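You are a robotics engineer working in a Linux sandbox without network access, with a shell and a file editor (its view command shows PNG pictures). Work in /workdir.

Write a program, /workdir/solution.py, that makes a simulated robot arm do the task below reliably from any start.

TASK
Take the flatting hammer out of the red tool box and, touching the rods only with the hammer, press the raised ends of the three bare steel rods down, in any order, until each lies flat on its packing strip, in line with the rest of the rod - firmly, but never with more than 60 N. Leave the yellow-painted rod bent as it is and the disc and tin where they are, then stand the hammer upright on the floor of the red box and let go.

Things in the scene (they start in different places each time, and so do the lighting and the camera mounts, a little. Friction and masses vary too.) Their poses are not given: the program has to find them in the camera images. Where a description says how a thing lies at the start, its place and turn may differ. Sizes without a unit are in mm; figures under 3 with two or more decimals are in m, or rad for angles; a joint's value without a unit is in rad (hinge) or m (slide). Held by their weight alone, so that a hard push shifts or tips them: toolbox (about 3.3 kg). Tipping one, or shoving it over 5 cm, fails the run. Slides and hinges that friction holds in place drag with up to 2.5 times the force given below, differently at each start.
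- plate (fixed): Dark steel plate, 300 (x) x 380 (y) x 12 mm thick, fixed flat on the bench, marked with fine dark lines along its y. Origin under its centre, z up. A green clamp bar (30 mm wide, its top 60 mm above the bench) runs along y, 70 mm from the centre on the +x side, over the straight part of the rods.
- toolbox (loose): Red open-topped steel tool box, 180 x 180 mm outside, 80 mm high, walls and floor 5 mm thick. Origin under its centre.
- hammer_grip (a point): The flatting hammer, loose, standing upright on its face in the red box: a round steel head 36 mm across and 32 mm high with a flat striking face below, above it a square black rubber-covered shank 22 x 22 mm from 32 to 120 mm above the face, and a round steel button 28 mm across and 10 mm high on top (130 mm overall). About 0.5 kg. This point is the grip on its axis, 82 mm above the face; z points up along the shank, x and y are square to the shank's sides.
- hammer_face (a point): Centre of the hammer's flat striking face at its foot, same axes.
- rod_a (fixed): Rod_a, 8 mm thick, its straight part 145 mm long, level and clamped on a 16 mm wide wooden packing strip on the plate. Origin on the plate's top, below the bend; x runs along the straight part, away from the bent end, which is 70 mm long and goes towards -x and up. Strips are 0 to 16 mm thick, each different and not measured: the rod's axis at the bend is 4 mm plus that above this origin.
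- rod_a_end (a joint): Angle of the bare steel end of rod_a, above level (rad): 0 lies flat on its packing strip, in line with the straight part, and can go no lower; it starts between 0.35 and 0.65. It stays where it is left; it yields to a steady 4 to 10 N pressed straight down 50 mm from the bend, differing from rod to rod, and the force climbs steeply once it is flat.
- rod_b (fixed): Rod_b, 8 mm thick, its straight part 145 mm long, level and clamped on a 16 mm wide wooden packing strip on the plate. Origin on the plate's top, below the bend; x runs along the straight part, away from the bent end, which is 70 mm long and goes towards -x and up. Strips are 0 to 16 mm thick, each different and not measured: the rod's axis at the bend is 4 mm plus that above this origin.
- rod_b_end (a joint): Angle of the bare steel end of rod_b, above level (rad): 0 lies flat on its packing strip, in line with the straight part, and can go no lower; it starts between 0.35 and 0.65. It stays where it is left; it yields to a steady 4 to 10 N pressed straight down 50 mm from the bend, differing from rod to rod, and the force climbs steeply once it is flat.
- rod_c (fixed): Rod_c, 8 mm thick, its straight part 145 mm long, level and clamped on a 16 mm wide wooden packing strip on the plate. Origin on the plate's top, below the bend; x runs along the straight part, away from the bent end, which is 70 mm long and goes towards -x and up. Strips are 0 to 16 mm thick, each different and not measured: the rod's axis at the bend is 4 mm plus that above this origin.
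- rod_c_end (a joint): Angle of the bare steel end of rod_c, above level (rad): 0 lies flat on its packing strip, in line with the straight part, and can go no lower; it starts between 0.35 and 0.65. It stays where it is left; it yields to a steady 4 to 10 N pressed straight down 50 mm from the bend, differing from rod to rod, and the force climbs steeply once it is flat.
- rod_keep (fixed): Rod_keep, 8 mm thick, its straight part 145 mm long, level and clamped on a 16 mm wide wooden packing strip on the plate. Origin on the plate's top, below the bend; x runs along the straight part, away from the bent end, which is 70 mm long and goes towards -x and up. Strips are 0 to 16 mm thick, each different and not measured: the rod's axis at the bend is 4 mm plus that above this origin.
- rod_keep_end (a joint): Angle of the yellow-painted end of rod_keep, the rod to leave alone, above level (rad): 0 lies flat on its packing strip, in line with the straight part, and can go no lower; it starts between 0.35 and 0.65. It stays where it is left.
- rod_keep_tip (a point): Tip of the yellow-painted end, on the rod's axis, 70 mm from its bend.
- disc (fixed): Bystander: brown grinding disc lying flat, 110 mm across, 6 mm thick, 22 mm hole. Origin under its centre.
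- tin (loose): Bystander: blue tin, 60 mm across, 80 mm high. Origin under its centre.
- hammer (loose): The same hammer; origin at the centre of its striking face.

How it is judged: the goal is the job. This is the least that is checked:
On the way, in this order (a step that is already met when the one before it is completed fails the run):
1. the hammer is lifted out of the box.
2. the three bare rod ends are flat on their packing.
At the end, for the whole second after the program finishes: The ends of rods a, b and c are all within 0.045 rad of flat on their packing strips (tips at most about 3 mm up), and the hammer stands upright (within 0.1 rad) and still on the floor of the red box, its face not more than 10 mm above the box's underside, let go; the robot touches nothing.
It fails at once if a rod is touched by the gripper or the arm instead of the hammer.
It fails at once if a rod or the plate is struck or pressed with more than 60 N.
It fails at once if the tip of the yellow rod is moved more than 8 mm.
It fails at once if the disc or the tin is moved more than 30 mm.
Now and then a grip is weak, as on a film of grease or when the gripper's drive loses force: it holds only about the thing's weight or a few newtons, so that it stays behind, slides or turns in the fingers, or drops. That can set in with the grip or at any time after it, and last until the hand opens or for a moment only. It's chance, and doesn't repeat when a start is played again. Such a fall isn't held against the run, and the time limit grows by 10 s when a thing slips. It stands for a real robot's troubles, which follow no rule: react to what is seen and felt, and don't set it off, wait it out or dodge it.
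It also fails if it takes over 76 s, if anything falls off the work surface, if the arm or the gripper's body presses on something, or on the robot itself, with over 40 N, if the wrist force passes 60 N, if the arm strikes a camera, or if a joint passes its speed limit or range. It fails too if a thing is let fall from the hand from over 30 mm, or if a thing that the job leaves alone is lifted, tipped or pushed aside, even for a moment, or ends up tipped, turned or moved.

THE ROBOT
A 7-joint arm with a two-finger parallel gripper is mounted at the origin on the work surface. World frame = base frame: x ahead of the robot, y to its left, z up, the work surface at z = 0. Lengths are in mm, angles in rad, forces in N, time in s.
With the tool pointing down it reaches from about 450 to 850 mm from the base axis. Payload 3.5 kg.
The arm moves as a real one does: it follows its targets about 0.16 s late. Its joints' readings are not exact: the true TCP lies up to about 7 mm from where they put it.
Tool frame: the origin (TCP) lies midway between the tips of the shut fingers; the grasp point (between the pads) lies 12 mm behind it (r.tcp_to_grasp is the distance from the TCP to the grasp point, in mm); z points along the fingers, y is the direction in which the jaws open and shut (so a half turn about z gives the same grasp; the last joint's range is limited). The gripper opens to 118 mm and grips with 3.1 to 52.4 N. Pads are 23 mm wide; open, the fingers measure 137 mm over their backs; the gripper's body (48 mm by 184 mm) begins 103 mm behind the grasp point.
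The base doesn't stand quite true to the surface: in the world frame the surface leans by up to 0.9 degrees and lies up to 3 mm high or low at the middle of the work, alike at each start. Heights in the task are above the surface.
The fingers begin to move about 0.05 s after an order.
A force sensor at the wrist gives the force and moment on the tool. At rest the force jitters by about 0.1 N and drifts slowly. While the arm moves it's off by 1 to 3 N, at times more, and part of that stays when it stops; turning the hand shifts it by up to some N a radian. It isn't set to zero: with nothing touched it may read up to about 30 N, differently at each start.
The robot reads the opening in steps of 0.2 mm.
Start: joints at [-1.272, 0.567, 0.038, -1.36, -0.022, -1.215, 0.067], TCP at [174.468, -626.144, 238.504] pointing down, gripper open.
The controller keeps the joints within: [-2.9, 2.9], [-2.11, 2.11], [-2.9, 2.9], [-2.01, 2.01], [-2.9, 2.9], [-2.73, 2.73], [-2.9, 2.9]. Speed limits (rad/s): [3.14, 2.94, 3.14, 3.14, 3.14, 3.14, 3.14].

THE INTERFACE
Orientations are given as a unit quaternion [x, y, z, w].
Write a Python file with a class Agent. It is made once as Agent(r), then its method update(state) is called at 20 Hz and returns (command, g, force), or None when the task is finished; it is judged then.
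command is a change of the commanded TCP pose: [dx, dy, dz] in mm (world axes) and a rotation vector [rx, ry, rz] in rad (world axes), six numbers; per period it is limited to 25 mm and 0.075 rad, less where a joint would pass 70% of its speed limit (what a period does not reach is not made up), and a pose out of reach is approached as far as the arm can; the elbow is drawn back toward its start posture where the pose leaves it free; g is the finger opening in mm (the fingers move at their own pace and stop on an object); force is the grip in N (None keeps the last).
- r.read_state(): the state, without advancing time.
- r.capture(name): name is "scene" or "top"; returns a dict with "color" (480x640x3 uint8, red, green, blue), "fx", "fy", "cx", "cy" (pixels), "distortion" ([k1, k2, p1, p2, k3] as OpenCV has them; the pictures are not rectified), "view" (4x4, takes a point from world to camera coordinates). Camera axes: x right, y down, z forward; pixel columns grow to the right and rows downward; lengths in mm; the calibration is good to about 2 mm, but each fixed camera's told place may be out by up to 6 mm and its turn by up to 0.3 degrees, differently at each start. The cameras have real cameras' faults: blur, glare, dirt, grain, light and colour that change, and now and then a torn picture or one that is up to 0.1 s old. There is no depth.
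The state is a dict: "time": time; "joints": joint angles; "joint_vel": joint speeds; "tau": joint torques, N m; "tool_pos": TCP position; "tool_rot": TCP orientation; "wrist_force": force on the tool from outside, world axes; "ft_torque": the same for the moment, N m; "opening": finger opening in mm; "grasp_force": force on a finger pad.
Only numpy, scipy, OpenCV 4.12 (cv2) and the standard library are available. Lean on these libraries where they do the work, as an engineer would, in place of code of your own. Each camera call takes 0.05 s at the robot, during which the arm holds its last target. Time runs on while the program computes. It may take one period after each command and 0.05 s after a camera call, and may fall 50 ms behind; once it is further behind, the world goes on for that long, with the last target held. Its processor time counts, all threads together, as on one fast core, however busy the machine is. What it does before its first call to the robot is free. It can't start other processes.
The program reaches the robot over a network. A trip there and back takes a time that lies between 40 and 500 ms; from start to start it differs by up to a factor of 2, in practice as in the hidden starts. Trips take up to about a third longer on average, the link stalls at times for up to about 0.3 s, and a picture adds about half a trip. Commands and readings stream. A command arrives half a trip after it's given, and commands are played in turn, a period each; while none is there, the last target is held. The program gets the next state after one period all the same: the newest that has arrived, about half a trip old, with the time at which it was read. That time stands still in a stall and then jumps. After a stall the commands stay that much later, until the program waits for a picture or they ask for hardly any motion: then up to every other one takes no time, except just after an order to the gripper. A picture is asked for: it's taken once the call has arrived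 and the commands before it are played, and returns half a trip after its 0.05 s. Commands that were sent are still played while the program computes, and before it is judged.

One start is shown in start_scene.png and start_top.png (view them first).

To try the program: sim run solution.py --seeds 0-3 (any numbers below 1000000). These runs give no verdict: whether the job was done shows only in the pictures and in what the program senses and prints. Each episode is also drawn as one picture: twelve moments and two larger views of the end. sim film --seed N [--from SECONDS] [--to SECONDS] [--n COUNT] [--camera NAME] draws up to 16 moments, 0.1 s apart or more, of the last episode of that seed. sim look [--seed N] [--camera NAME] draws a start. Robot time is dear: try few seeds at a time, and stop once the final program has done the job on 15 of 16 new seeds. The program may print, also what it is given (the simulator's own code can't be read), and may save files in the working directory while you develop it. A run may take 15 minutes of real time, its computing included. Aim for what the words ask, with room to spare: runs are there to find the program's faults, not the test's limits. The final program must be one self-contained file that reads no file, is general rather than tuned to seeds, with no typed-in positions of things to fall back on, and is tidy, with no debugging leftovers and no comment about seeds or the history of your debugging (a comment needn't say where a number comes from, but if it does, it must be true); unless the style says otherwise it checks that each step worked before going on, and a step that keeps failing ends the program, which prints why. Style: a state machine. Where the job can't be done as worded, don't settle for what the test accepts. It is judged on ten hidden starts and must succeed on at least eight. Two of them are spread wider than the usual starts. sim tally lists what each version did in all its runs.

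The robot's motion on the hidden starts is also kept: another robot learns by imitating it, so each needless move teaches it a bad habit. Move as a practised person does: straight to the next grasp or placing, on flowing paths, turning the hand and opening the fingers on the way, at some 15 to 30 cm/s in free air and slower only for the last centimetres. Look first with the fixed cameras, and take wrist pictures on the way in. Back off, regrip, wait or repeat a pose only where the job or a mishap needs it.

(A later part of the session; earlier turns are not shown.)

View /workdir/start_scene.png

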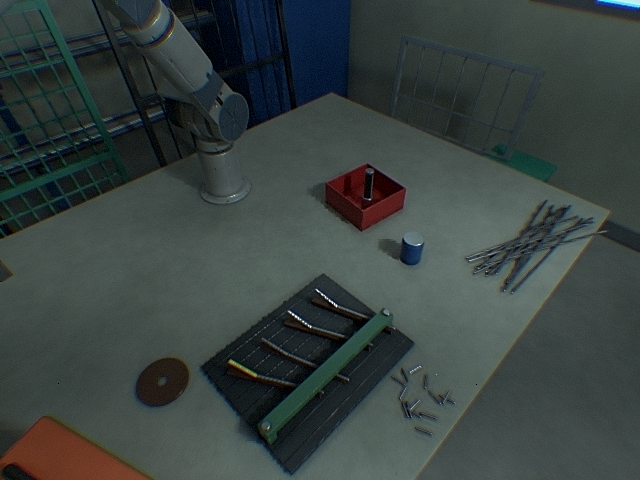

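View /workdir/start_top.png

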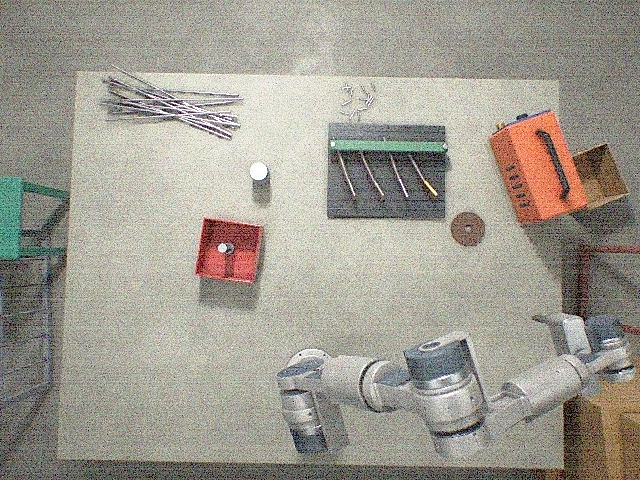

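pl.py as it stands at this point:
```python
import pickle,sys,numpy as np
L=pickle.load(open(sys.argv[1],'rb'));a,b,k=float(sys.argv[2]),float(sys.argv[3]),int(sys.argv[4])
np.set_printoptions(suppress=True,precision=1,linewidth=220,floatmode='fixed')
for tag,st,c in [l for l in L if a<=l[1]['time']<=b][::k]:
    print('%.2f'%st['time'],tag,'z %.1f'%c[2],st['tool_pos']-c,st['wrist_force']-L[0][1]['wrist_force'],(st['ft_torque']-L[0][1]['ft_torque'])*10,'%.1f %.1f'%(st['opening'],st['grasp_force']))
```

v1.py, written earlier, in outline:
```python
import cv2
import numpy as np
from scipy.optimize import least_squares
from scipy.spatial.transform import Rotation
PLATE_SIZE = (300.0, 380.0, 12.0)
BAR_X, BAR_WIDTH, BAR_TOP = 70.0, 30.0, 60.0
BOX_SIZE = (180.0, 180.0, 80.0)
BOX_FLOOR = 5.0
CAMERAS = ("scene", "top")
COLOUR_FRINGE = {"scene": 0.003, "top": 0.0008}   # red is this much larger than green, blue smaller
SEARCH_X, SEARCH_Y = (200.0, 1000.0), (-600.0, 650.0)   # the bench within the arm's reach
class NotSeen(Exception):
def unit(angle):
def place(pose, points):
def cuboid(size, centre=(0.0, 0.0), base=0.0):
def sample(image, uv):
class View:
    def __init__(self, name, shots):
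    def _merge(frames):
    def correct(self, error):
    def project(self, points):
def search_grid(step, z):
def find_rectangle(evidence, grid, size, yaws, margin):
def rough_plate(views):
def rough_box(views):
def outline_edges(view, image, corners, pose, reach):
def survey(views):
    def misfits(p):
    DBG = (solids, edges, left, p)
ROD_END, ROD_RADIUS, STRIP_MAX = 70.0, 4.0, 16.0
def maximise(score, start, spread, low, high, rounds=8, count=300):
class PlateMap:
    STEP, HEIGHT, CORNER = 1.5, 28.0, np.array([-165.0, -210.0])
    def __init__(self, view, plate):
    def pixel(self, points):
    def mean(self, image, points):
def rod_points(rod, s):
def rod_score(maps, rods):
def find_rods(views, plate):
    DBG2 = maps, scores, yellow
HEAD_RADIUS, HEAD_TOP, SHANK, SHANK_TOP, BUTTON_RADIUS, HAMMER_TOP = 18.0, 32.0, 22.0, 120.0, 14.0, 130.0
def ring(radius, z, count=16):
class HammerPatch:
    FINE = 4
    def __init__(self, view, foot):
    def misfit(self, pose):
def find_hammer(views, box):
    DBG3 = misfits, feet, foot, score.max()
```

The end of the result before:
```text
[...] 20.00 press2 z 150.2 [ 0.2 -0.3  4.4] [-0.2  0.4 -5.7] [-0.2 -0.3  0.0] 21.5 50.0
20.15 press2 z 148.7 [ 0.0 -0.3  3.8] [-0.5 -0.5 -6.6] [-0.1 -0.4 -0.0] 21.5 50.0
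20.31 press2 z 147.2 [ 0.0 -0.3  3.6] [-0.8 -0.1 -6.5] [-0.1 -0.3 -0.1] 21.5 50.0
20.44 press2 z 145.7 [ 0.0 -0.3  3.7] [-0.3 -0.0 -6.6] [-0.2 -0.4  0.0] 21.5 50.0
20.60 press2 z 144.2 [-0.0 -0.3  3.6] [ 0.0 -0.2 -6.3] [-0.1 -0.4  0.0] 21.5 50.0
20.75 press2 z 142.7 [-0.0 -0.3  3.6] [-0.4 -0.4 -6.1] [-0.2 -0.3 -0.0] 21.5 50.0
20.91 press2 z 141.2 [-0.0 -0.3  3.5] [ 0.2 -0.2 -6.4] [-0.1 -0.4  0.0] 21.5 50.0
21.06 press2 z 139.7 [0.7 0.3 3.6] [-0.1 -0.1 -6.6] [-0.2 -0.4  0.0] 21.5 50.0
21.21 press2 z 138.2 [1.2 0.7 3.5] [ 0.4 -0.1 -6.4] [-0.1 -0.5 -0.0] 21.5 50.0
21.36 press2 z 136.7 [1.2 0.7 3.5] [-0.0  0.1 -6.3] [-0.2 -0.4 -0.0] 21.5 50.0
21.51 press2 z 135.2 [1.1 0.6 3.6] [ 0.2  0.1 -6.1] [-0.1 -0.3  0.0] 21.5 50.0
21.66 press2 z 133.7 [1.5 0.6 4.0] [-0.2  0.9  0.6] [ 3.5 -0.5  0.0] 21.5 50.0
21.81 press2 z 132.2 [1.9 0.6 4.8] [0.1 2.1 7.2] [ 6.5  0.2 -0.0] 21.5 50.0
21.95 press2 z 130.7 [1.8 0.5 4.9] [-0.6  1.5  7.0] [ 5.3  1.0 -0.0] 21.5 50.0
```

```bash
cd /workdir; cat > m1.py <<'E'


# ---- Motion ----
PERIOD = 0.05
SPEED, ACCEL = 280.0, 700.0
UP = np.array([0.0, 0.0, 1.0])
GRIP_HEIGHT = 86.0
OPEN, GRIP_FORCE = 60.0, 50.0


class Slipped(Exception):
    """The hammer has moved in the fingers or left them."""


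def wrap(angle, period=2 * np.pi):
    return (angle + period / 2) % period - period / 2


def at_height(point, z):
    return np.array([point[0], point[1], z])


def route(points, speed, end_speed, blend):
    """Points one period apart, with the share of the way done, on a path with rounded corners."""
    points = np.array(points, float)
    t = np.linspace(0, 1, 12)[:, None]
    path = [points[:1]]
    for a, b, c, cut in zip(points, points[1:], points[2:], np.broadcast_to(blend, len(points) - 2)):
        p, q = (b + (e - b) * min(cut / max(np.linalg.norm(e - b), 1e-6), 0.5) for e in (a, c))
        path.append((1 - t) ** 2 * p + 2 * t * (1 - t) * b + t ** 2 * q)
    path = np.vstack(path + [points[-1:]])
    way = np.append(0, np.cumsum(np.linalg.norm(np.diff(path, axis=0), axis=1)))
    done = v = 0.0
    while done < way[-1]:
        braking = np.sqrt(end_speed ** 2 + ACCEL * (way[-1] - done))
        v = min(speed, v + ACCEL * PERIOD, braking)
        done = min(way[-1], done + v * PERIOD)
        yield np.array([np.interp(done, way, axis) for axis in path.T]), done / way[-1]


class Agent:
    def __init__(self, r):
        self.robot = r
        self.opening, self.force = 118.0, GRIP_FORCE
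        self.steps = self.run()
        self.holding = False
        self.history = []

    def update(self, state):
        self.state = state
        self.history.append(state)
        return next(self.steps, None)

    def run(self):
        self.target = np.array(self.state["tool_pos"], float)
        x_axis = Rotation.from_quat(self.state["tool_rot"]).apply([1, 0, 0])
        self.yaw = np.arctan2(x_axis[1], x_axis[0])
        self.phase = self.look
        while self.phase:
            try:
                self.phase = yield from self.phase()
            except Slipped as e:
                print('slipped', e, self.phase.__name__, self.state['time'])
                self.holding = False
                yield from self.hold(20)
                return

    def step(self, target, yaw=None):
        yaw = self.yaw if yaw is None else yaw
        command = np.array([*(target - self.target), 0, 0, yaw - self.yaw])
        self.target, self.yaw = np.array(target), yaw
        yield command, self.opening, self.force
        if self.holding and self.state["opening"] < 15:
            raise Slipped("gone")

    def hold(self, n):
        for _ in range(n):
            yield from self.step(self.target)

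    def move(self, points, yaw=None, speed=SPEED, end_speed=10.0, blend=50.0, turn=(0.0, 0.8)):
        start, yaw = self.yaw, self.yaw if yaw is None else yaw
        for point, share in route([self.target, *points], speed, end_speed, blend):
            u = np.clip((share - turn[0]) / (turn[1] - turn[0]), 0, 1)
            yield from self.step(point, start + (yaw - start) * u * u * (3 - 2 * u))

    def lift_force(self, n=1):
        return np.median([s["wrist_force"][2] for s in self.history[-n:]])

    def look(self):
        self.views = [View(n, [self.robot.capture(n) for _ in range(3)]) for n in CAMERAS]
        self.plate, self.box = survey(self.views)
        self.rods, self.yellow = find_rods(self.views, self.plate)
        self.hammer = find_hammer(self.views, self.box)
        self.todo = [i for i in (3, 2, 1, 0) if i != self.yellow]
        self.below = GRIP_HEIGHT - self.robot.tcp_to_grasp
        yield from self.hold(1)
        return self.reach

    def reach(self):
        grip = self.hammer[:3] + self.below * UP
        yaw = wrap(self.hammer[3] - 0.3, np.pi / 2) + 0.3
        self.opening = OPEN
        middle = (self.target + grip) / 2
        middle = at_height(middle * 560 / np.hypot(*middle[:2]), 215)
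        yield from self.move([middle, grip + 125 * UP, grip], yaw, blend=(400, 60))
        while np.linalg.norm(self.state["tool_pos"] - grip) > 5:
            yield from self.hold(1)
        return self.grasp

    def grasp(self):
        self.opening = 0.0
        while self.state["grasp_force"] < 20:
            yield from self.hold(1)
        yield from self.hold(2)
        self.holding = True
        self.first = True
        return self.carry

    def face_path(self, i):
        rod = self.rods[i]
        tip = place(self.plate, rod_points(rod, np.array([-ROD_END]))[0])
        bend = place(self.plate, rod_points(rod, np.array([0.0]))[0])
        return bend, tip[2] - bend[2], -np.append(unit(self.plate[3] + rod[1]), 0)

    def carry(self):
        bend, rise, out = self.face_path(self.todo[0])
        start = bend + out * (np.sqrt(ROD_END ** 2 - rise ** 2) - 6) + (rise + ROD_RADIUS + 10 + self.below) * UP
        z = self.below + (135 if self.first else 105)
        yaw = self.plate[3] + self.rods[:, 1].mean()
        yield from self.move([at_height(self.target, z), at_height(start, z), start], yaw, end_speed=35, blend=(45, 40),
                             speed=SPEED if self.first else 200, turn=(0.15, 0.85))
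        self.first = False
        return self.press

    def press(self):
        bend, rise, out = self.face_path(self.todo[0])
        flat = bend[2] + ROD_RADIUS + self.below
        zero = self.lift_force(10)
        touch, plateau = None, []
        while True:
            z = self.state["tool_pos"][2]
            load = self.lift_force() - zero
            if touch is None and self.lift_force(2) - zero > 3:
                touch = z
            if touch is not None and touch - z > 3:
                plateau.append((z, load))
            old = [f for h, f in plateau if h > z + 2]
            limit = np.clip(np.median(old) + 12, 22, 36) if len(old) > 3 else 34
            if load > limit or z < flat - 15:
                break
            stop = flat if touch is None else max(flat, touch - rise)
            v = np.clip(7 + 2.5 * (self.target[2] - stop - 3), 7, 35)
            goal = max(self.target[2] - v * PERIOD, min(self.target[2], z - 2.5 - 0.35 * v))
            h = np.clip(goal - stop, 0, rise)
            yield from self.step(at_height(bend + out * (np.sqrt(ROD_END ** 2 - h ** 2) - 6), goal))
        print('rod', self.todo[0], 't %.1f touch %.1f end %.1f rise %.1f plateau %.1f load %.1f' % (
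            self.state['time'], (touch or 0) - flat - rise, z - flat, rise, np.median(old) if old else 0, load))
        yield from self.step(at_height(self.target, z + 1))
        self.todo.pop(0)
        return self.carry if self.todo else self.put_back

    def put_back(self):
        z = self.below + 135
        spot = self.box[:3] + (BOX_FLOOR + self.below) * UP
        yield from self.move([at_height(self.target, z), at_height(spot, z), spot + 8 * UP], end_speed=15, blend=45)
        zero = self.lift_force(25)
        while self.lift_force() - zero < 5:
            yield from self.step(self.target - 0.6 * UP)
        print('down', self.state['tool_pos'] - spot)
        yield from self.step(at_height(self.target, self.state["tool_pos"][2]))
        self.holding = False
        self.opening = OPEN
        while self.state["opening"] < 45:
            yield from self.hold(1)
        yield from self.move([self.target + 90 * UP])
        yield from self.hold(3)
E
cat > dev.py <<'E'


import pickle, glob
_A = Agent
class Agent(_A):
    def __init__(self, r):
        _A.__init__(self, r); self.log=[]; self.fn='logs/l%03d.pkl'%len(glob.glob('logs/l*.pkl')); open(self.fn,'wb').close()
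        self.fn='logs/%d_%d.pkl'%(0,0) if 0 else self.fn
    def update(self, st):
        try: out=_A.update(self, st)
        except Exception:
            pickle.dump(self.log,open(self.fn,'wb')); raise
        self.log.append((self.phase.__name__ if self.phase else 'end',st,self.target.copy()))
        if out is None or st['time']>74 and len(self.log)%20==0:
            pickle.dump(self.log,open(self.fn,'wb'))
        if out is None:
            g=[l[1]['grasp_force'] for l in self.log if l[0] in('carry','press')] or [0]
            print(self.fn,'pad min %.1f'%min(g))
        return out
E
mkdir -p logs; cat v1.py m1.py dev.py > exp.py; time sim run exp.py --seeds 0-7 | grep -v "drawn\|printed"
```

```text
seed 0: ran (26.59 s, 0.33 s of it while the program computed)
  peaks (forces smoothed over 0.04 s; joint_speed as a share of its limit): {'wrist_N': 31.57, 'joint_speed': 0.21}
    rod 3 t 11.6 touch -1.0 end 1.2 rise 37.8 plateau 5.7 load 23.4
    rod 2 t 15.2 touch -1.2 end 0.5 rise 27.5 plateau 14.2 load 28.0
    rod 0 t 19.0 touch -2.2 end 4.1 rise 36.9 plateau 10.0 load 22.4
    down [-0.1069541   0.10684299 -0.84826869]
    logs/l000.pkl pad min 48.2
seed 1: ran (28.89 s, 0.33 s of it while the program computed)
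  peaks (forces smoothed over 0.04 s; joint_speed as a share of its limit): {'wrist_N': 27.03, 'joint_speed': 0.17}
    rod 3 t 12.6 touch -1.7 end -0.1 rise 27.4 plateau 9.5 load 22.0
    rod 2 t 16.9 touch -0.5 end -0.7 rise 34.9 plateau 12.0 load 25.9
    rod 0 t 21.3 touch -1.6 end -1.3 rise 32.5 plateau 7.6 load 22.6
    down [ 0.20099538 -0.31726155 -1.21961603]
    logs/l001.pkl pad min 49.6
seed 2: ran (28.22 s, 0.33 s of it while the program computed)
  peaks (forces smoothed over 0.04 s; joint_speed as a share of its limit): {'wrist_N': 31.18, 'joint_speed': 0.18}
    rod 2 t 12.5 touch -1.7 end -1.1 rise 28.1 plateau 8.8 load 23.2
    rod 1 t 16.8 touch -3.1 end -1.1 rise 38.0 plateau 6.9 load 22.5
    rod 0 t 21.0 touch -1.8 end -0.8 rise 41.0 plateau 7.5 load 24.2
    down [ 0.25402487 -0.36895363 -0.5145807 ]
    logs/l000.pkl pad min 49.8
seed 3: ran (28.3 s, 0.36 s of it while the program computed)
  peaks (forces smoothed over 0.04 s; joint_speed as a share of its limit): {'wrist_N': 26.17, 'joint_speed': 0.23}
    rod 3 t 12.2 touch -3.8 end -2.6 rise 31.1 plateau 7.9 load 23.0
    rod 2 t 16.9 touch -4.9 end -2.6 rise 37.4 plateau 11.2 load 24.5
    rod 1 t 21.1 touch -3.8 end -2.5 rise 26.2 plateau 10.1 load 23.9
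    down [ 0.02800339 -0.20814577 -0.26803578]
    logs/l001.pkl pad min 49.7
seed 4: ran (26.37 s, 0.33 s of it while the program computed)
  peaks (forces smoothed over 0.04 s; joint_speed as a share of its limit): {'wrist_N': 31.18, 'joint_speed': 0.19}
    rod 3 t 11.8 touch -3.0 end -1.4 rise 37.4 plateau 6.9 load 22.6
    rod 2 t 15.9 touch -2.7 end -0.7 rise 42.3 plateau 6.3 load 22.1
    rod 1 t 19.9 touch -0.4 end 0.4 rise 35.4 plateau 14.4 load 26.8
    down [ 0.05195463 -0.21836525  0.24972576]
    logs/l002.pkl pad min 49.8
seed 5: ran (24.32 s, 0.35 s of it while the program computed)
  peaks (forces smoothed over 0.04 s; joint_speed as a share of its limit): {'wrist_N': 28.56, 'joint_speed': 0.18}
    rod 3 t 10.8 touch -0.1 end 1.7 rise 24.3 plateau 6.1 load 24.2
    rod 2 t 14.7 touch 1.8 end 2.0 rise 32.0 plateau 11.7 load 24.5
    rod 1 t 18.1 touch 0.5 end 3.1 rise 35.6 plateau 4.9 load 23.1
    down [ 0.49454524 -0.60144918  4.67063461]
    logs/l003.pkl pad min 48.3
seed 6: ran (28.27 s, 0.33 s of it while the program computed)
  peaks (forces smoothed over 0.04 s; joint_speed as a share of its limit): {'wrist_N': 46.7, 'joint_speed': 0.49}
    rod 3 t 11.7 touch -4.7 end -3.7 rise 33.0 plateau 15.4 load 30.0
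    rod 2 t 16.1 touch -4.1 end -2.8 rise 31.1 plateau 9.7 load 22.3
    rod 0 t 21.1 touch -5.0 end -3.1 rise 36.1 plateau 7.4 load 23.5
    down [ 0.15887988 -0.16980514 -0.28456667]
    logs/l004.pkl pad min 50.0
seed 7: ran (29.3 s, 0.33 s of it while the program computed)
  peaks (forces smoothed over 0.04 s; joint_speed as a share of its limit): {'wrist_N': 42.33, 'joint_speed': 0.21}
    rod 3 t 12.8 touch -5.8 end -4.6 rise 34.5 plateau 8.2 load 23.9
    rod 2 t 17.4 touch -6.1 end -4.7 rise 30.1 plateau 13.4 load 26.8
    rod 0 t 22.0 touch -5.2 end -5.8 rise 23.7 plateau 6.8 load 24.5
    down [ 0.29320862 -0.16522737 -1.01396053]
    logs/l005.pkl pad min 49.9
8 run

real	0m38.138s
user	0m0.019s
sys	0m0.010s
```

```bash
cd /workdir; ls logs; cat > pk.py <<'E'
import pickle,sys,numpy as np
for f in sys.argv[1:]:
    L=pickle.load(open(f,'rb'));F=np.array([l[1]['wrist_force'] for l in L]);F-=F[0]
    i=np.linalg.norm(F,axis=1).argmax();J=np.array([l[1]['joints'] for l in L]);V=abs(np.array([l[1]['joint_vel'] for l in L]));j=V.max(1).argmax()
    ph=[(L[k][0],round(L[k][1]['time'],1)) for k in range(len(L)) if k==0 or L[k][0]!=L[k-1][0]]
    print(f,'peak',L[i][0],L[i][1]['time'],F[i].round(1),'vel',L[j][1]['time'],V[j].round(1),'\n  J',J.min(0).round(2),J.max(0).round(2),'\n  ',*ph)
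E
python3 pk.py logs/l00[345].pkl; ls pics
```

```text
l000.pkl
l001.pkl
l002.pkl
l003.pkl
l004.pkl
l005.pkl
logs/l003.pkl peak carry 11.075 [-5.2  0.6 29.1] vel 7.175 [0.  0.3 0.  0.3 0.1 0.6 0. ] 
  J [-1.27  0.32 -0.04 -1.85 -0.2  -1.22 -0.77] [ 0.44  0.65  0.39 -1.36  0.02 -0.79  0.13] 
   ('look', 0.0) ('reach', 1.4) ('grasp', 5.9) ('carry', 6.4) ('press', 8.4) ('carry', 10.9) ('press', 12.0) ('carry', 14.7) ('press', 15.8) ('put_back', 18.2) ('end', 22.9)
logs/l004.pkl peak put_back 25.6 [-5.6  3.3 47.7] vel 7.5083 [0.5 0.1 0.  0.2 0.  0.  1.5] 
  J [-1.27  0.29 -0.09 -1.91 -0.13 -1.22 -0.92] [ 0.5   0.59  0.24 -1.36  0.06 -0.73  0.97] 
   ('look', 0.0) ('reach', 1.3) ('grasp', 5.8) ('carry', 6.3) ('press', 8.3) ('carry', 11.8) ('press', 12.9) ('carry', 16.2) ('press', 17.7) ('put_back', 21.1) ('end', 26.7)
logs/l005.pkl peak put_back 26.6833 [-9.2  0.1 44.1] vel 23.1583 [0.6 0.  0.  0.  0.  0.  0.7] 
  J [-1.27  0.31 -0.43 -1.99 -0.19 -1.22 -0.93] [ 0.66  0.74  0.32 -1.36  0.29 -0.68  0.57] 
   ('look', 0.0) ('reach', 1.3) ('grasp', 6.4) ('carry', 6.9) ('press', 9.2) ('carry', 12.8) ('press', 14.0) ('carry', 17.4) ('press', 18.9) ('put_back', 22.0) ('end', 27.8)
b.png
film_25_3.png
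film_26_3.png
film_34_0.png
film_34_1.png
film_34_2.png
film_34_3.png
film_34_4.png
film_34_5.png
film_34_6.png
film_34_7.png
look_1.png
m_scene0.png
m_scene1.png
m_top0.png
m_top1.png
part_0_3.png
r.png
z1.png
z2.png
```

```bash
cd /workdir; python3 pl.py logs/l004.pkl 24.7 26 1;echo; python3 pl.py logs/l003.pkl 5.6 7 1; echo; python3 pl.py logs/l003.pkl 8.4 11.4 2;echo; python3 pl.py logs/l003.pkl 15.8 18.8 2
```

View /workdir/pics/film_34_5.png

```text
24.71 put_back z 78.2 [ 0.6 -0.2  6.5] [-1.1 -0.2 -3.5] [-0.7 -0.1  0.1] 21.7 50.0
24.75 put_back z 77.6 [ 0.5 -0.1  6.6] [-0.9  0.0 -3.7] [-0.6 -0.0  0.1] 21.7 50.0
24.80 put_back z 77.0 [ 0.4 -0.1  6.5] [-1.2 -0.4 -3.7] [-0.7  0.0  0.1] 21.7 50.0
24.86 put_back z 76.4 [ 0.3 -0.1  6.2] [-0.7 -0.2 -3.5] [-0.8 -0.0  0.2] 21.7 50.0
24.91 put_back z 75.8 [ 0.2 -0.1  6.1] [-0.2 -0.1 -3.8] [-0.6 -0.1  0.2] 21.7 50.0
24.94 put_back z 75.2 [ 0.2 -0.1  6.2] [-0.3 -0.3 -3.6] [-0.7 -0.0  0.2] 21.7 50.0
24.99 put_back z 74.6 [ 0.1 -0.1  6.1] [-0.3 -0.4 -3.8] [-0.7 -0.1  0.2] 21.7 50.0
25.06 put_back z 74.0 [ 0.1 -0.2  5.8] [-0.6  0.2 -3.6] [-0.8 -0.0  0.2] 21.7 50.0
25.11 put_back z 73.4 [ 0.1 -0.2  5.8] [-0.5  0.3 -3.4] [-0.7 -0.0  0.2] 21.7 50.0
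25.16 put_back z 72.8 [ 0.0 -0.2  5.8] [-0.5  0.4 -3.8] [-0.7 -0.1  0.1] 21.7 50.0
25.19 put_back z 72.2 [ 0.0 -0.2  6.0] [-0.3  0.1 -3.2] [-0.7 -0.1  0.2] 21.7 50.0
25.25 put_back z 71.6 [ 0.0 -0.2  5.9] [-0.8 -0.1 -3.6] [-0.7 -0.0  0.2] 21.7 50.0
25.29 put_back z 77.1 [ 0.2 -0.2  0.0] [-0.9  1.7  9.2] [ 1.3  1.7 -0.1] 21.7 50.0
25.36 put_back z 77.1 [ 0.3 -0.1 -0.1] [-2.4  1.9 18.4] [1.6 4.8 0.1] 21.7 50.0
25.40 put_back z 77.1 [ 0.3 -0.0 -0.1] [-2.9  2.1 22.3] [ 1.5  6.5 -0.2] 21.7 50.0
25.45 put_back z 77.1 [ 0.4  0.0 -0.2] [-4.0  2.7 31.7] [ 2.4  9.2 -0.2] 21.7 50.0
25.51 put_back z 77.1 [ 0.5  0.1 -0.2] [-5.0  2.7 39.9] [ 2.8 11.9 -0.2] 21.7 50.0
25.56 put_back z 77.1 [ 0.5  0.1 -0.2] [-5.9  2.9 47.4] [ 3.1 14.4 -0.2] 21.7 50.0
25.60 put_back z 77.1 [ 0.5  0.1 -0.3] [-5.6  3.3 47.7] [ 3.7 13.3 -0.3] 21.7 50.0
25.66 put_back z 77.1 [-0.0 -0.1 -0.9] [-2.5 -1.1 -3.6] [-1.3  1.5  0.2] 24.3 0.0
25.71 put_back z 77.1 [ 0.0 -0.1 -0.9] [-0.9 -0.4 -1.3] [-0.9  0.1  0.2] 32.5 0.0
25.75 put_back z 77.1 [ 0.0 -0.2 -0.8] [-0.8 -0.1 -0.1] [-0.8  0.0  0.2] 41.3 0.0
25.80 put_back z 78.8 [-0.0 -0.4 -2.5] [-0.7  0.1  0.1] [-0.7  0.0  0.3] 52.0 0.0
25.86 put_back z 82.3 [-0.1 -0.4 -6.0] [-0.4 -0.1 -0.1] [-0.7 -0.1  0.3] 57.6 0.0
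25.91 put_back z 87.6 [ -0.4  -0.6 -11.2] [-0.4 -0.4  0.2] [-0.7  0.0  0.3] 59.1 0.0
25.96 put_back z 94.6 [ -1.0  -0.9 -18.1] [-0.6 -0.3  0.3] [-0.7  0.0  0.1] 59.7 0.0
26.00 put_back z 103.3 [ -1.3  -1.1 -26.9] [-0.7 -0.3  0.2] [-0.7 -0.1  0.2] 59.8 0.0

5.62 reach z 79.2 [-0.3  3.3 26.5] [-0.1 -0.4 -0.8] [ 0.2 -1.1  6.8] 60.0 0.0
5.67 reach z 79.2 [-0.2  2.9 20.2] [ 0.2 -1.3 -0.8] [ 0.2 -1.5  6.7] 60.0 0.0
5.72 reach z 79.2 [ 0.0  2.2 14.5] [0.6 0.7 0.1] [ 0.4 -1.2  6.7] 60.0 0.0
5.77 reach z 79.2 [ 0.2  1.5 10.5] [-0.1 -0.3  0.0] [ 0.1 -1.3  6.8] 60.0 0.0
5.82 reach z 79.2 [0.4 0.6 6.6] [-0.1 -1.0  0.8] [ 0.3 -1.2  6.8] 60.0 0.0
5.88 grasp z 79.2 [ 0.6 -0.4  3.8] [ 0.1 -1.0  0.3] [ 0.3 -1.6  6.7] 60.0 0.0
5.92 grasp z 79.2 [ 0.2 -0.6  2.4] [-0.1 -0.7 -0.2] [ 0.2 -1.4  6.8] 60.0 0.0
5.97 grasp z 79.2 [-0.3 -0.6  1.7] [-0.1 -0.5  0.1] [ 0.5 -1.4  6.6] 60.0 0.0
6.02 grasp z 79.2 [-0.9 -0.8  1.2] [ 0.1 -0.2 -0.1] [ 0.4 -1.3  6.7] 60.0 0.0
6.07 grasp z 79.2 [-1.5 -1.0  0.8] [ 0.6 -1.0  0.1] [ 0.3 -1.5  6.8] 60.0 0.0
6.12 grasp z 79.2 [-2.3 -1.3  0.3] [ 0.2 -0.4 -0.1] [ 0.2 -1.4  6.9] 53.7 0.0
6.17 grasp z 79.2 [-3.0 -1.6 -0.1] [ 0.0 -1.0 -0.1] [ 0.2 -1.1  6.8] 43.9 0.0
6.22 grasp z 79.2 [-3.0 -1.6 -0.3] [-0.2 -0.7 -0.1] [ 0.2 -1.1  6.9] 32.9 0.0
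6.27 grasp z 79.2 [-2.7 -1.2 -0.1] [ 0.3 -0.1 -0.2] [-2.7 -4.1  6.7] 23.6 7.2
6.33 grasp z 79.2 [-2.1 -1.1 -0.2] [-0.0 -0.5 -4.6] [ 0.0 -1.5  6.9] 22.3 48.3
6.37 grasp z 79.2 [-1.9 -1.0 -0.2] [ 0.0 -0.4 -3.7] [-0.2 -0.9  6.7] 22.3 48.3
6.42 carry z 80.9 [-1.5 -0.9 -1.9] [ 0.2 -0.4 -5.4] [-0.0 -1.2  6.7] 22.3 48.3
6.47 carry z 84.4 [-1.4 -0.9 -5.3] [ 0.0 -2.3 -4.0] [-1.8 -3.1  6.5] 21.3 50.0
6.53 carry z 89.7 [ -0.7  -0.5 -10.3] [ 0.3 -0.8 -4.9] [-0.4 -1.3  6.7] 21.3 50.0
6.58 carry z 96.7 [ -0.5  -0.4 -17.2] [ 0.4 -0.7 -4.1] [-0.1 -1.2  6.9] 21.3 50.0
6.62 carry z 105.4 [ -0.4  -0.4 -25.8] [ 0.4 -0.6 -4.9] [-0.1 -1.1  6.9] 21.3 50.0
6.66 carry z 115.9 [ -0.3  -0.3 -36.2] [ 0.8 -0.8 -5.2] [-0.2 -1.4  6.9] 21.3 50.0
6.72 carry z 128.2 [  0.3   0.1 -47.8] [-0.2 -1.4 -4.8] [-0.5 -0.9  6.9] 21.3 50.0
6.77 carry z 142.2 [  0.7   0.4 -61.2] [ 0.4 -0.7 -6.2] [ 0.2 -2.2  6.9] 21.3 50.0
6.83 carry z 156.2 [ -0.3   0.0 -72.4] [-0.2 -0.8 -7.5] [ 0.1 -1.2  6.9] 21.3 50.0
6.88 carry z 170.2 [ -1.0  -0.0 -81.2] [ 0.4  0.5 -7.6] [-0.0 -1.2  6.9] 21.3 50.0
6.92 carry z 183.9 [ -1.0   2.5 -88.5] [-0.1 -0.7 -7.2] [-0.3 -1.1  6.9] 21.3 50.0
6.97 carry z 196.2 [ -0.9   9.0 -91.3] [ 0.1 -0.6 -7.4] [-0.3 -1.2  6.8] 21.3 50.0

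8.41 press z 137.0 [ 1.5 -0.7 26.6] [ 0.3  0.1 -6.4] [ 0.1 -1.1  5.9] 21.3 50.0
8.51 press z 136.7 [ 1.4 -1.0 14.8] [-0.2 -0.5 -5.5] [-0.4 -1.1  6.1] 21.3 50.0
8.61 press z 133.2 [ 0.4 -1.3  9.5] [ 0.2 -0.1 -5.6] [-0.4 -0.8  6.1] 21.3 50.0
8.72 press z 129.7 [ 0.1 -1.7  9.4] [ 0.6 -0.6 -5.5] [-0.1 -1.0  6.0] 21.3 50.0
8.82 press z 126.2 [ 0.7 -2.0 12.3] [-0.1 -0.5 -4.5] [-0.1 -0.9  6.1] 21.3 50.0
8.93 press z 122.7 [ 1.8 -1.9 13.6] [ 0.3 -0.7 -4.5] [-0.6 -1.1  6.0] 21.3 50.0
9.03 press z 119.2 [ 2.4 -1.0 13.4] [-0.4 -0.3 -4.8] [-0.1 -0.9  6.1] 21.3 50.0
9.12 press z 115.7 [ 2.8 -0.1 12.9] [ 0.1  0.4 -4.6] [ 0.2 -1.3  5.9] 21.3 50.0
9.22 press z 113.5 [ 2.8 -0.1 12.2] [-0.4 -0.5  0.8] [-0.1  0.1  6.1] 21.3 50.0
9.28 press z 112.5 [ 2.4 -0.1 11.0] [-0.4 -0.8  1.0] [-0.2 -0.2  6.0] 21.3 50.0
9.28 press z 112.5 [ 2.4 -0.1 11.0] [-0.4 -0.8  1.0] [-0.2 -0.2  6.0] 21.3 50.0
9.53 press z 110.3 [ 0.7 -0.3  5.2] [ 0.1 -1.3 -0.1] [-1.3 -1.1  6.2] 21.3 50.0
9.62 press z 108.6 [ 0.6 -0.2  5.5] [ 0.1 -1.0  0.7] [-0.8 -1.0  6.0] 21.3 50.0
9.72 press z 107.3 [ 0.6 -0.1  6.2] [ 0.3 -0.5  0.5] [-0.4 -0.8  6.0] 21.3 50.0
9.82 press z 106.7 [ 0.6 -0.1  6.0] [-0.3 -0.3  1.4] [ 0.2 -0.7  5.9] 21.3 50.0
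9.92 press z 105.8 [ 0.4 -0.2  5.3] [-0.3 -0.4  1.7] [-0.1 -0.6  6.1] 21.3 50.0
10.03 press z 105.1 [ 0.2 -0.3  4.1] [-0.5 -0.8  1.8] [-0.3 -0.7  6.0] 21.3 50.0
10.12 press z 104.4 [ 0.1 -0.3  3.6] [-0.1 -0.7  1.4] [-0.5 -0.7  6.0] 21.3 50.0
10.22 press z 103.7 [ 0.0 -0.3  3.5] [-0.2 -0.8  1.3] [-0.4 -0.5  6.0] 21.3 50.0
10.32 press z 103.0 [ 0.0 -0.3  3.5] [-0.1 -0.7  1.6] [-0.6 -0.4  6.0] 21.3 50.0
10.42 press z 102.3 [-0.0 -0.3  3.5] [-0.2 -0.7  1.5] [-0.6 -0.2  6.1] 21.3 50.0
10.53 press z 101.6 [ 0.0 -0.4  3.7] [-1.5 -0.5  6.8] [0.5 1.5 6.1] 21.3 50.0
10.62 press z 100.9 [ 0.1 -0.5  4.1] [-1.8 -0.2 10.1] [1.2 3.2 6.2] 21.3 50.0
10.72 press z 100.2 [ 0.3 -0.6  4.5] [-2.5 -0.3 14.8] [2.1 5.2 6.2] 21.3 50.0
10.82 press z 105.5 [ 0.3 -0.7 -1.0] [-3.6  0.1 19.3] [3.4 7.5 6.3] 21.3 50.0
10.93 carry z 110.7 [ 0.4 -0.8 -6.5] [-4.8  0.1 23.6] [4.4 9.7 6.5] 21.3 50.0
11.02 carry z 123.0 [  0.5  -0.8 -19.0] [-5.5  0.3 27.4] [ 5.3 11.5  6.6] 21.3 50.1
11.12 carry z 141.7 [  0.4  -0.9 -37.9] [-4.9  0.4 28.3] [ 5.8 11.3  6.6] 21.3 50.1
11.22 carry z 161.2 [ -0.1   3.1 -57.0] [-0.7 -0.6 11.7] [2.0 1.2 6.1] 21.3 50.0
11.32 carry z 174.9 [ -4.3  17.5 -67.2] [-0.5 -0.8 -7.2] [-0.5 -0.2  6.2] 21.3 50.0

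15.82 press z 146.2 [-3.2  4.7 23.9] [-0.4 -2.4 -4.6] [-1.8  0.4  6.0] 21.3 50.0
15.91 press z 146.2 [-0.9 -0.2 15.7] [-1.0 -1.7 -5.8] [-1.4 -0.5  6.2] 21.3 50.0
16.02 press z 142.7 [ 2.4 -1.3 10.8] [ 0.6 -0.8 -5.5] [-0.6 -1.9  6.2] 21.3 50.0
16.12 press z 139.2 [ 1.0 -0.3  9.4] [ 0.1 -0.8 -5.1] [-0.3 -0.6  6.1] 21.3 50.0
16.23 press z 135.7 [ 1.4 -0.0 11.3] [ 0.3 -1.0 -5.0] [-0.4 -1.4  6.1] 21.3 50.0
16.32 press z 132.2 [ 2.9  1.2 12.1] [ 0.2 -0.9 -4.8] [-0.3 -1.0  6.1] 21.3 50.0
16.43 press z 128.7 [ 4.0  2.3 11.4] [ 0.8 -0.5 -5.0] [ 0.2 -1.5  6.1] 21.3 50.0
16.52 press z 125.2 [ 4.6  2.1 11.5] [-0.1 -0.5  0.4] [ 0.1 -0.1  6.1] 21.3 50.0
16.62 press z 121.7 [ 4.2  1.7 11.5] [-0.1 -0.5  0.1] [-0.5 -0.3  6.0] 21.3 50.0
16.73 press z 118.2 [ 3.5  1.2 11.3] [ 0.1 -1.1 -0.0] [-1.5 -0.6  6.1] 21.3 50.0
16.82 press z 114.7 [ 2.7  0.8 11.1] [-0.6 -1.3  0.0] [-1.5 -0.5  6.3] 21.3 50.0
16.92 press z 111.6 [ 2.2  0.6 10.9] [ 0.3 -1.3 -0.3] [-1.4 -1.1  5.9] 21.3 50.0
17.02 press z 109.2 [1.4 0.2 9.5] [-0.2 -1.0  0.4] [-1.6 -0.8  6.3] 21.3 50.0
17.12 press z 107.4 [ 0.9 -0.1  7.8] [ 0.4 -1.6  0.0] [-1.3 -0.6  6.2] 21.3 50.0
17.23 press z 106.0 [ 0.4 -0.4  6.2] [ 0.3 -0.8 -0.4] [-0.7 -1.1  5.9] 21.3 50.0
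17.32 press z 104.9 [ 0.2 -0.6  5.1] [-0.6 -0.7  0.9] [-0.2 -0.5  6.1] 21.3 50.0
17.43 press z 104.1 [-0.0 -0.7  4.1] [-0.5 -0.8  0.6] [-0.1 -0.2  6.2] 21.3 50.0
17.52 press z 103.4 [-0.1 -0.8  3.5] [-0.1 -0.7  0.3] [ 0.1 -0.5  6.2] 21.3 50.0
17.62 press z 102.7 [-0.2 -0.9  3.1] [-0.8 -0.5  0.2] [ 0.5 -0.3  6.1] 21.3 50.0
17.72 press z 102.0 [-0.2 -0.8  3.0] [-0.5 -0.9  0.9] [-0.6  0.1  6.2] 21.3 50.0
17.82 press z 101.3 [-0.2 -1.0  3.3] [-1.6 -0.6  6.3] [0.8 1.8 6.2] 21.3 50.0
17.93 press z 100.6 [-0.1 -1.1  3.7] [-1.7 -0.6 10.1] [1.9 3.2 6.3] 21.3 50.0
18.01 press z 99.9 [-0.1 -1.2  4.2] [-2.3 -0.1 13.6] [3.0 4.4 6.4] 21.3 50.0
18.12 press z 104.8 [-0.0 -1.3 -1.0] [-3.1  0.1 18.3] [4.4 6.3 6.5] 21.3 50.0
18.22 put_back z 110.0 [ 0.0 -1.4 -6.5] [-4.3  0.1 22.0] [5.7 8.1 6.7] 21.3 50.1
18.32 put_back z 122.3 [  0.0  -1.5 -18.9] [-4.1  0.6 23.6] [6.4 8.4 6.7] 21.3 50.1
18.43 put_back z 141.5 [ -0.2  -1.4 -38.0] [-1.4 -0.4 13.0] [2.9 1.9 6.3] 21.3 50.0
18.52 put_back z 167.8 [ -2.8   0.4 -61.4] [ 1.1 -1.4 -7.5] [-0.8 -1.8  6.0] 21.3 50.0
18.62 put_back z 194.2 [ -4.7  -5.9 -75.4] [-1.3 -0.1 -6.2] [-0.2 -0.6  6.3] 21.3 50.0
18.72 put_back z 208.2 [ -3.0 -29.6 -70.1] [ 0.7 -0.9 -6.0] [-0.7 -1.7  6.1] 21.3 50.0
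```

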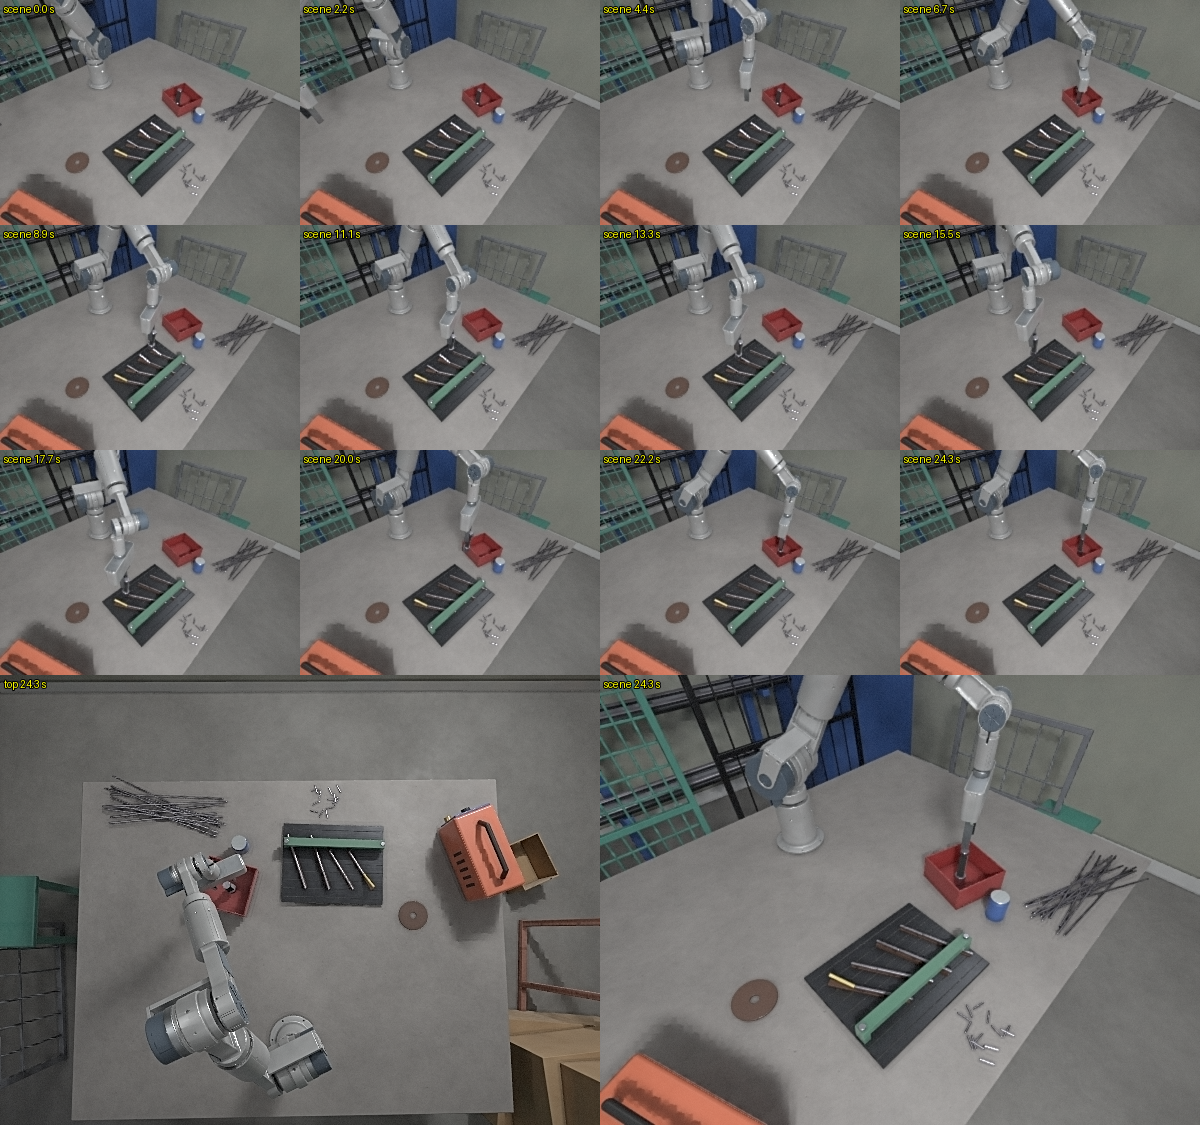

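```bash
cd /workdir; mkdir -p drops; cat > e2.py <<'E'


import pickle
_A = Agent
class Rec:
    def __init__(s,r): s.r=r;s.tcp_to_grasp=r.tcp_to_grasp;s.shots=[]
    def capture(s,n): c=s.r.capture(n);s.shots.append(c);return c
class Agent(_A):
    def __init__(self,r):
        _A.__init__(self,Rec(r));self.drop=None
    def grasp(self):
        yield from _A.grasp(self)
        self.key=int(abs(self.plate[0]*100))
        rng=np.random.default_rng(self.key)
        f0=self.history[-12]['wrist_force'][2]
        self.force=8.;yield from self.hold(6)
        for _ in range(16): yield from self.step(self.target-.5*UP)
        print('slide',np.round([s['wrist_force'][2]-f0 for s in self.history[-10:]],1),self.state['grasp_force'])
        for _ in range(16): yield from self.step(self.target+.5*UP)
        self.force=50.;yield from self.hold(6)
        self.drop=self.state['time']+rng.uniform(.55,2.1)
        return self.carry
    def step(self,t,yaw=None):
        if self.drop and self.state['time']>self.drop: self.opening=24.;self.holding=False
        yield from _A.step(self,t,yaw)
        if self.drop and self.state['grasp_force']<1: self.drop=None;raise Slipped()
    def run(self):
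        g=_A.run(self)
        yield from g
        p=self.state['tool_pos'];th=np.arctan2(p[1],p[0]);th+=.65 if p[1]<120 else -.7
        self.opening=60.
        yield from self.move([at_height(self.target,250),at_height(560*unit(th),250)]);yield from self.hold(6)
        for n in CAMERAS:
            for _ in range(3): self.robot.capture(n)
        pickle.dump((self.robot.shots,p),open('drops/d%d.pkl'%self.key,'wb'))
        print(self.key,p)
E
cat v1.py m1.py e2.py > exp.py; sim run exp.py --seeds 30-41 | grep -v "drawn\|printed"
cat > sd.py <<'E'
import pickle,cv2,numpy as np,glob
from v1 import *
T=[]
for f in sorted(glob.glob('drops/*')):
    sh,p=pickle.load(open(f,'rb'));row=[]
    for n,k in(('scene',6),('top',9)):
        v=View(n,sh[k:k+3]);c=v.project(p*[1,1,0]).astype(int)-80
        row.append(cv2.resize(np.clip(v.rgb[c[1]:c[1]+160,c[0]:c[0]+160,::-1]**.8*210,0,255).astype(np.uint8),None,fx=2,fy=2,interpolation=cv2.INTER_CUBIC))
    T.append(np.hstack(row))
T+=[T[0]*0]*(-len(T)%3)
cv2.imwrite('pics/r.png',np.vstack([np.hstack(T[i:i+3]) for i in range(0,len(T),3)]))
E
python3 sd.py 2>&1 | grep -v Warn
```

View /workdir/pics/r.png

```text
seed 30: ran (15.77 s, 0.31 s of it while the program computed)
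  peaks (forces smoothed over 0.04 s; joint_speed as a share of its limit): {'wrist_N': 15.52, 'joint_speed': 0.17}
    slide [-5.6 -6.  -6.  -1.4  2.4  7.4 10.9 13.2 15.5 15.3] 8.000179007649422
    slipped  carry 10.0333
    59374 [563.25578954 201.43196295 211.71034889]
seed 31: ran (15.44 s, 0.29 s of it while the program computed)
  peaks (forces smoothed over 0.04 s; joint_speed as a share of its limit): {'wrist_N': 17.06, 'joint_speed': 0.58}
    slide [ 2.1  6.  11.1 15.1 17.1 17.1 17.5 17.1 17.1 17.2] 8.00178587436676
    slipped  carry 9.725
    55340 [477.40368713  13.44884502 212.34926537]
seed 32: ran (16.77 s, 0.33 s of it while the program computed)
  peaks (forces smoothed over 0.04 s; joint_speed as a share of its limit): {'wrist_N': 15.57, 'joint_speed': 0.21}
    slide [-5.5 -5.3 -5.4 -5.4 -5.4  7.5 12.3 15.  15.5 15.1] 7.99880750477314
    slipped  carry 10.7917
    54664 [387.6872527  342.21838835 212.05287434]
seed 33: ran (16.04 s, 0.33 s of it while the program computed)
  peaks (forces smoothed over 0.04 s; joint_speed as a share of its limit): {'wrist_N': 16.66, 'joint_speed': 0.19}
    slide [-5.2 -5.6  6.9  9.8 15.1 16.6 16.6 16.8 16.8 16.5] 7.998534366488457
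    slipped  carry 9.9833
    61883 [495.91455228 149.61881882 211.62084763]
seed 34: ran (17.09 s, 0.3 s of it while the program computed)
  peaks (forces smoothed over 0.04 s; joint_speed as a share of its limit): {'wrist_N': 14.91, 'joint_speed': 0.18}
    slide [-4.2 -4.1 -4.  -4.   1.4  4.9  8.4 11.2 14.7 14.7] 8.001213893294334
    slipped  carry 11.2417
    62601 [513.55793988 152.24652069 210.31079729]
seed 35: ran (16.36 s, 0.34 s of it while the program computed)
  peaks (forces smoothed over 0.04 s; joint_speed as a share of its limit): {'wrist_N': 16.02, 'joint_speed': 0.51}
    slide [16.4 16.7 16.8 16.6 16.4 16.6 16.3 16.2 16.5 16.6] 8.003095239400864
    slipped  carry 10.7333
    62550 [ 534.11597503 -179.19763705  210.14484666]
seed 36: ran (17.1 s, 0.31 s of it while the program computed)
  peaks (forces smoothed over 0.04 s; joint_speed as a share of its limit): {'wrist_N': 15.84, 'joint_speed': 0.54}
    slide [-4.3 -4.1 -4.3 -4.7  3.1  6.4 10.  14.7 16.  15.5] 7.999593615531921
    slipped  press 11.175
    61803 [491.91850527  16.37345947 140.87728866]
seed 37: ran (16.16 s, 0.35 s of it while the program computed)
  peaks (forces smoothed over 0.04 s; joint_speed as a share of its limit): {'wrist_N': 18.1, 'joint_speed': 0.18}
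    slide [-1.7  2.2  4.2 10.  12.1 14.9 16.7 17.6 17.8 17.5] 8.01008328795433
    slipped  carry 10.8
    59376 [534.19503303  80.36943616 209.74564533]
seed 38: ran (14.58 s, 0.33 s of it while the program computed)
  peaks (forces smoothed over 0.04 s; joint_speed as a share of its limit): {'wrist_N': 16.81, 'joint_speed': 0.33}
    slide [15.9 16.4 16.  15.7 15.3 15.8 15.7 15.9 16.2 15.9] 7.998513802886009
    slipped  carry 9.3417
    55316 [434.39692525  46.43071277 211.59643488]
seed 39: ran (17.03 s, 0.32 s of it while the program computed)
  peaks (forces smoothed over 0.04 s; joint_speed as a share of its limit): {'wrist_N': 15.5, 'joint_speed': 0.19}
    slide [-3.1  3.4  5.2 10.2 14.  16.  15.9 15.5 15.5 15.8] 7.998860478401184
    slipped  carry 11.0667
    56898 [483.1453506   34.57628012 156.15436075]
seed 40: ran (15.17 s, 0.33 s of it while the program computed)
  peaks (forces smoothed over 0.04 s; joint_speed as a share of its limit): {'wrist_N': 16.13, 'joint_speed': 0.28}
    slide [ 9.2 13.3 16.6 16.3 16.5 16.8 16.8 16.7 16.7 16.7] 8.002485036849976
    slipped  carry 9.6583
    61883 [511.85544779  93.98648128 210.39786923]
seed 41: ran (16.57 s, 0.31 s of it while the program computed)
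  peaks (forces smoothed over 0.04 s; joint_speed as a share of its limit): {'wrist_N': 15.22, 'joint_speed': 0.19}
    slide [-5.3 -4.2  0.1  4.3  9.2 14.  15.4 15.3 14.5 14.5] 7.999648600816727
    slipped  carry 11.1
    61406 [514.08426505 -41.12178972 158.52399658]
12 run
```

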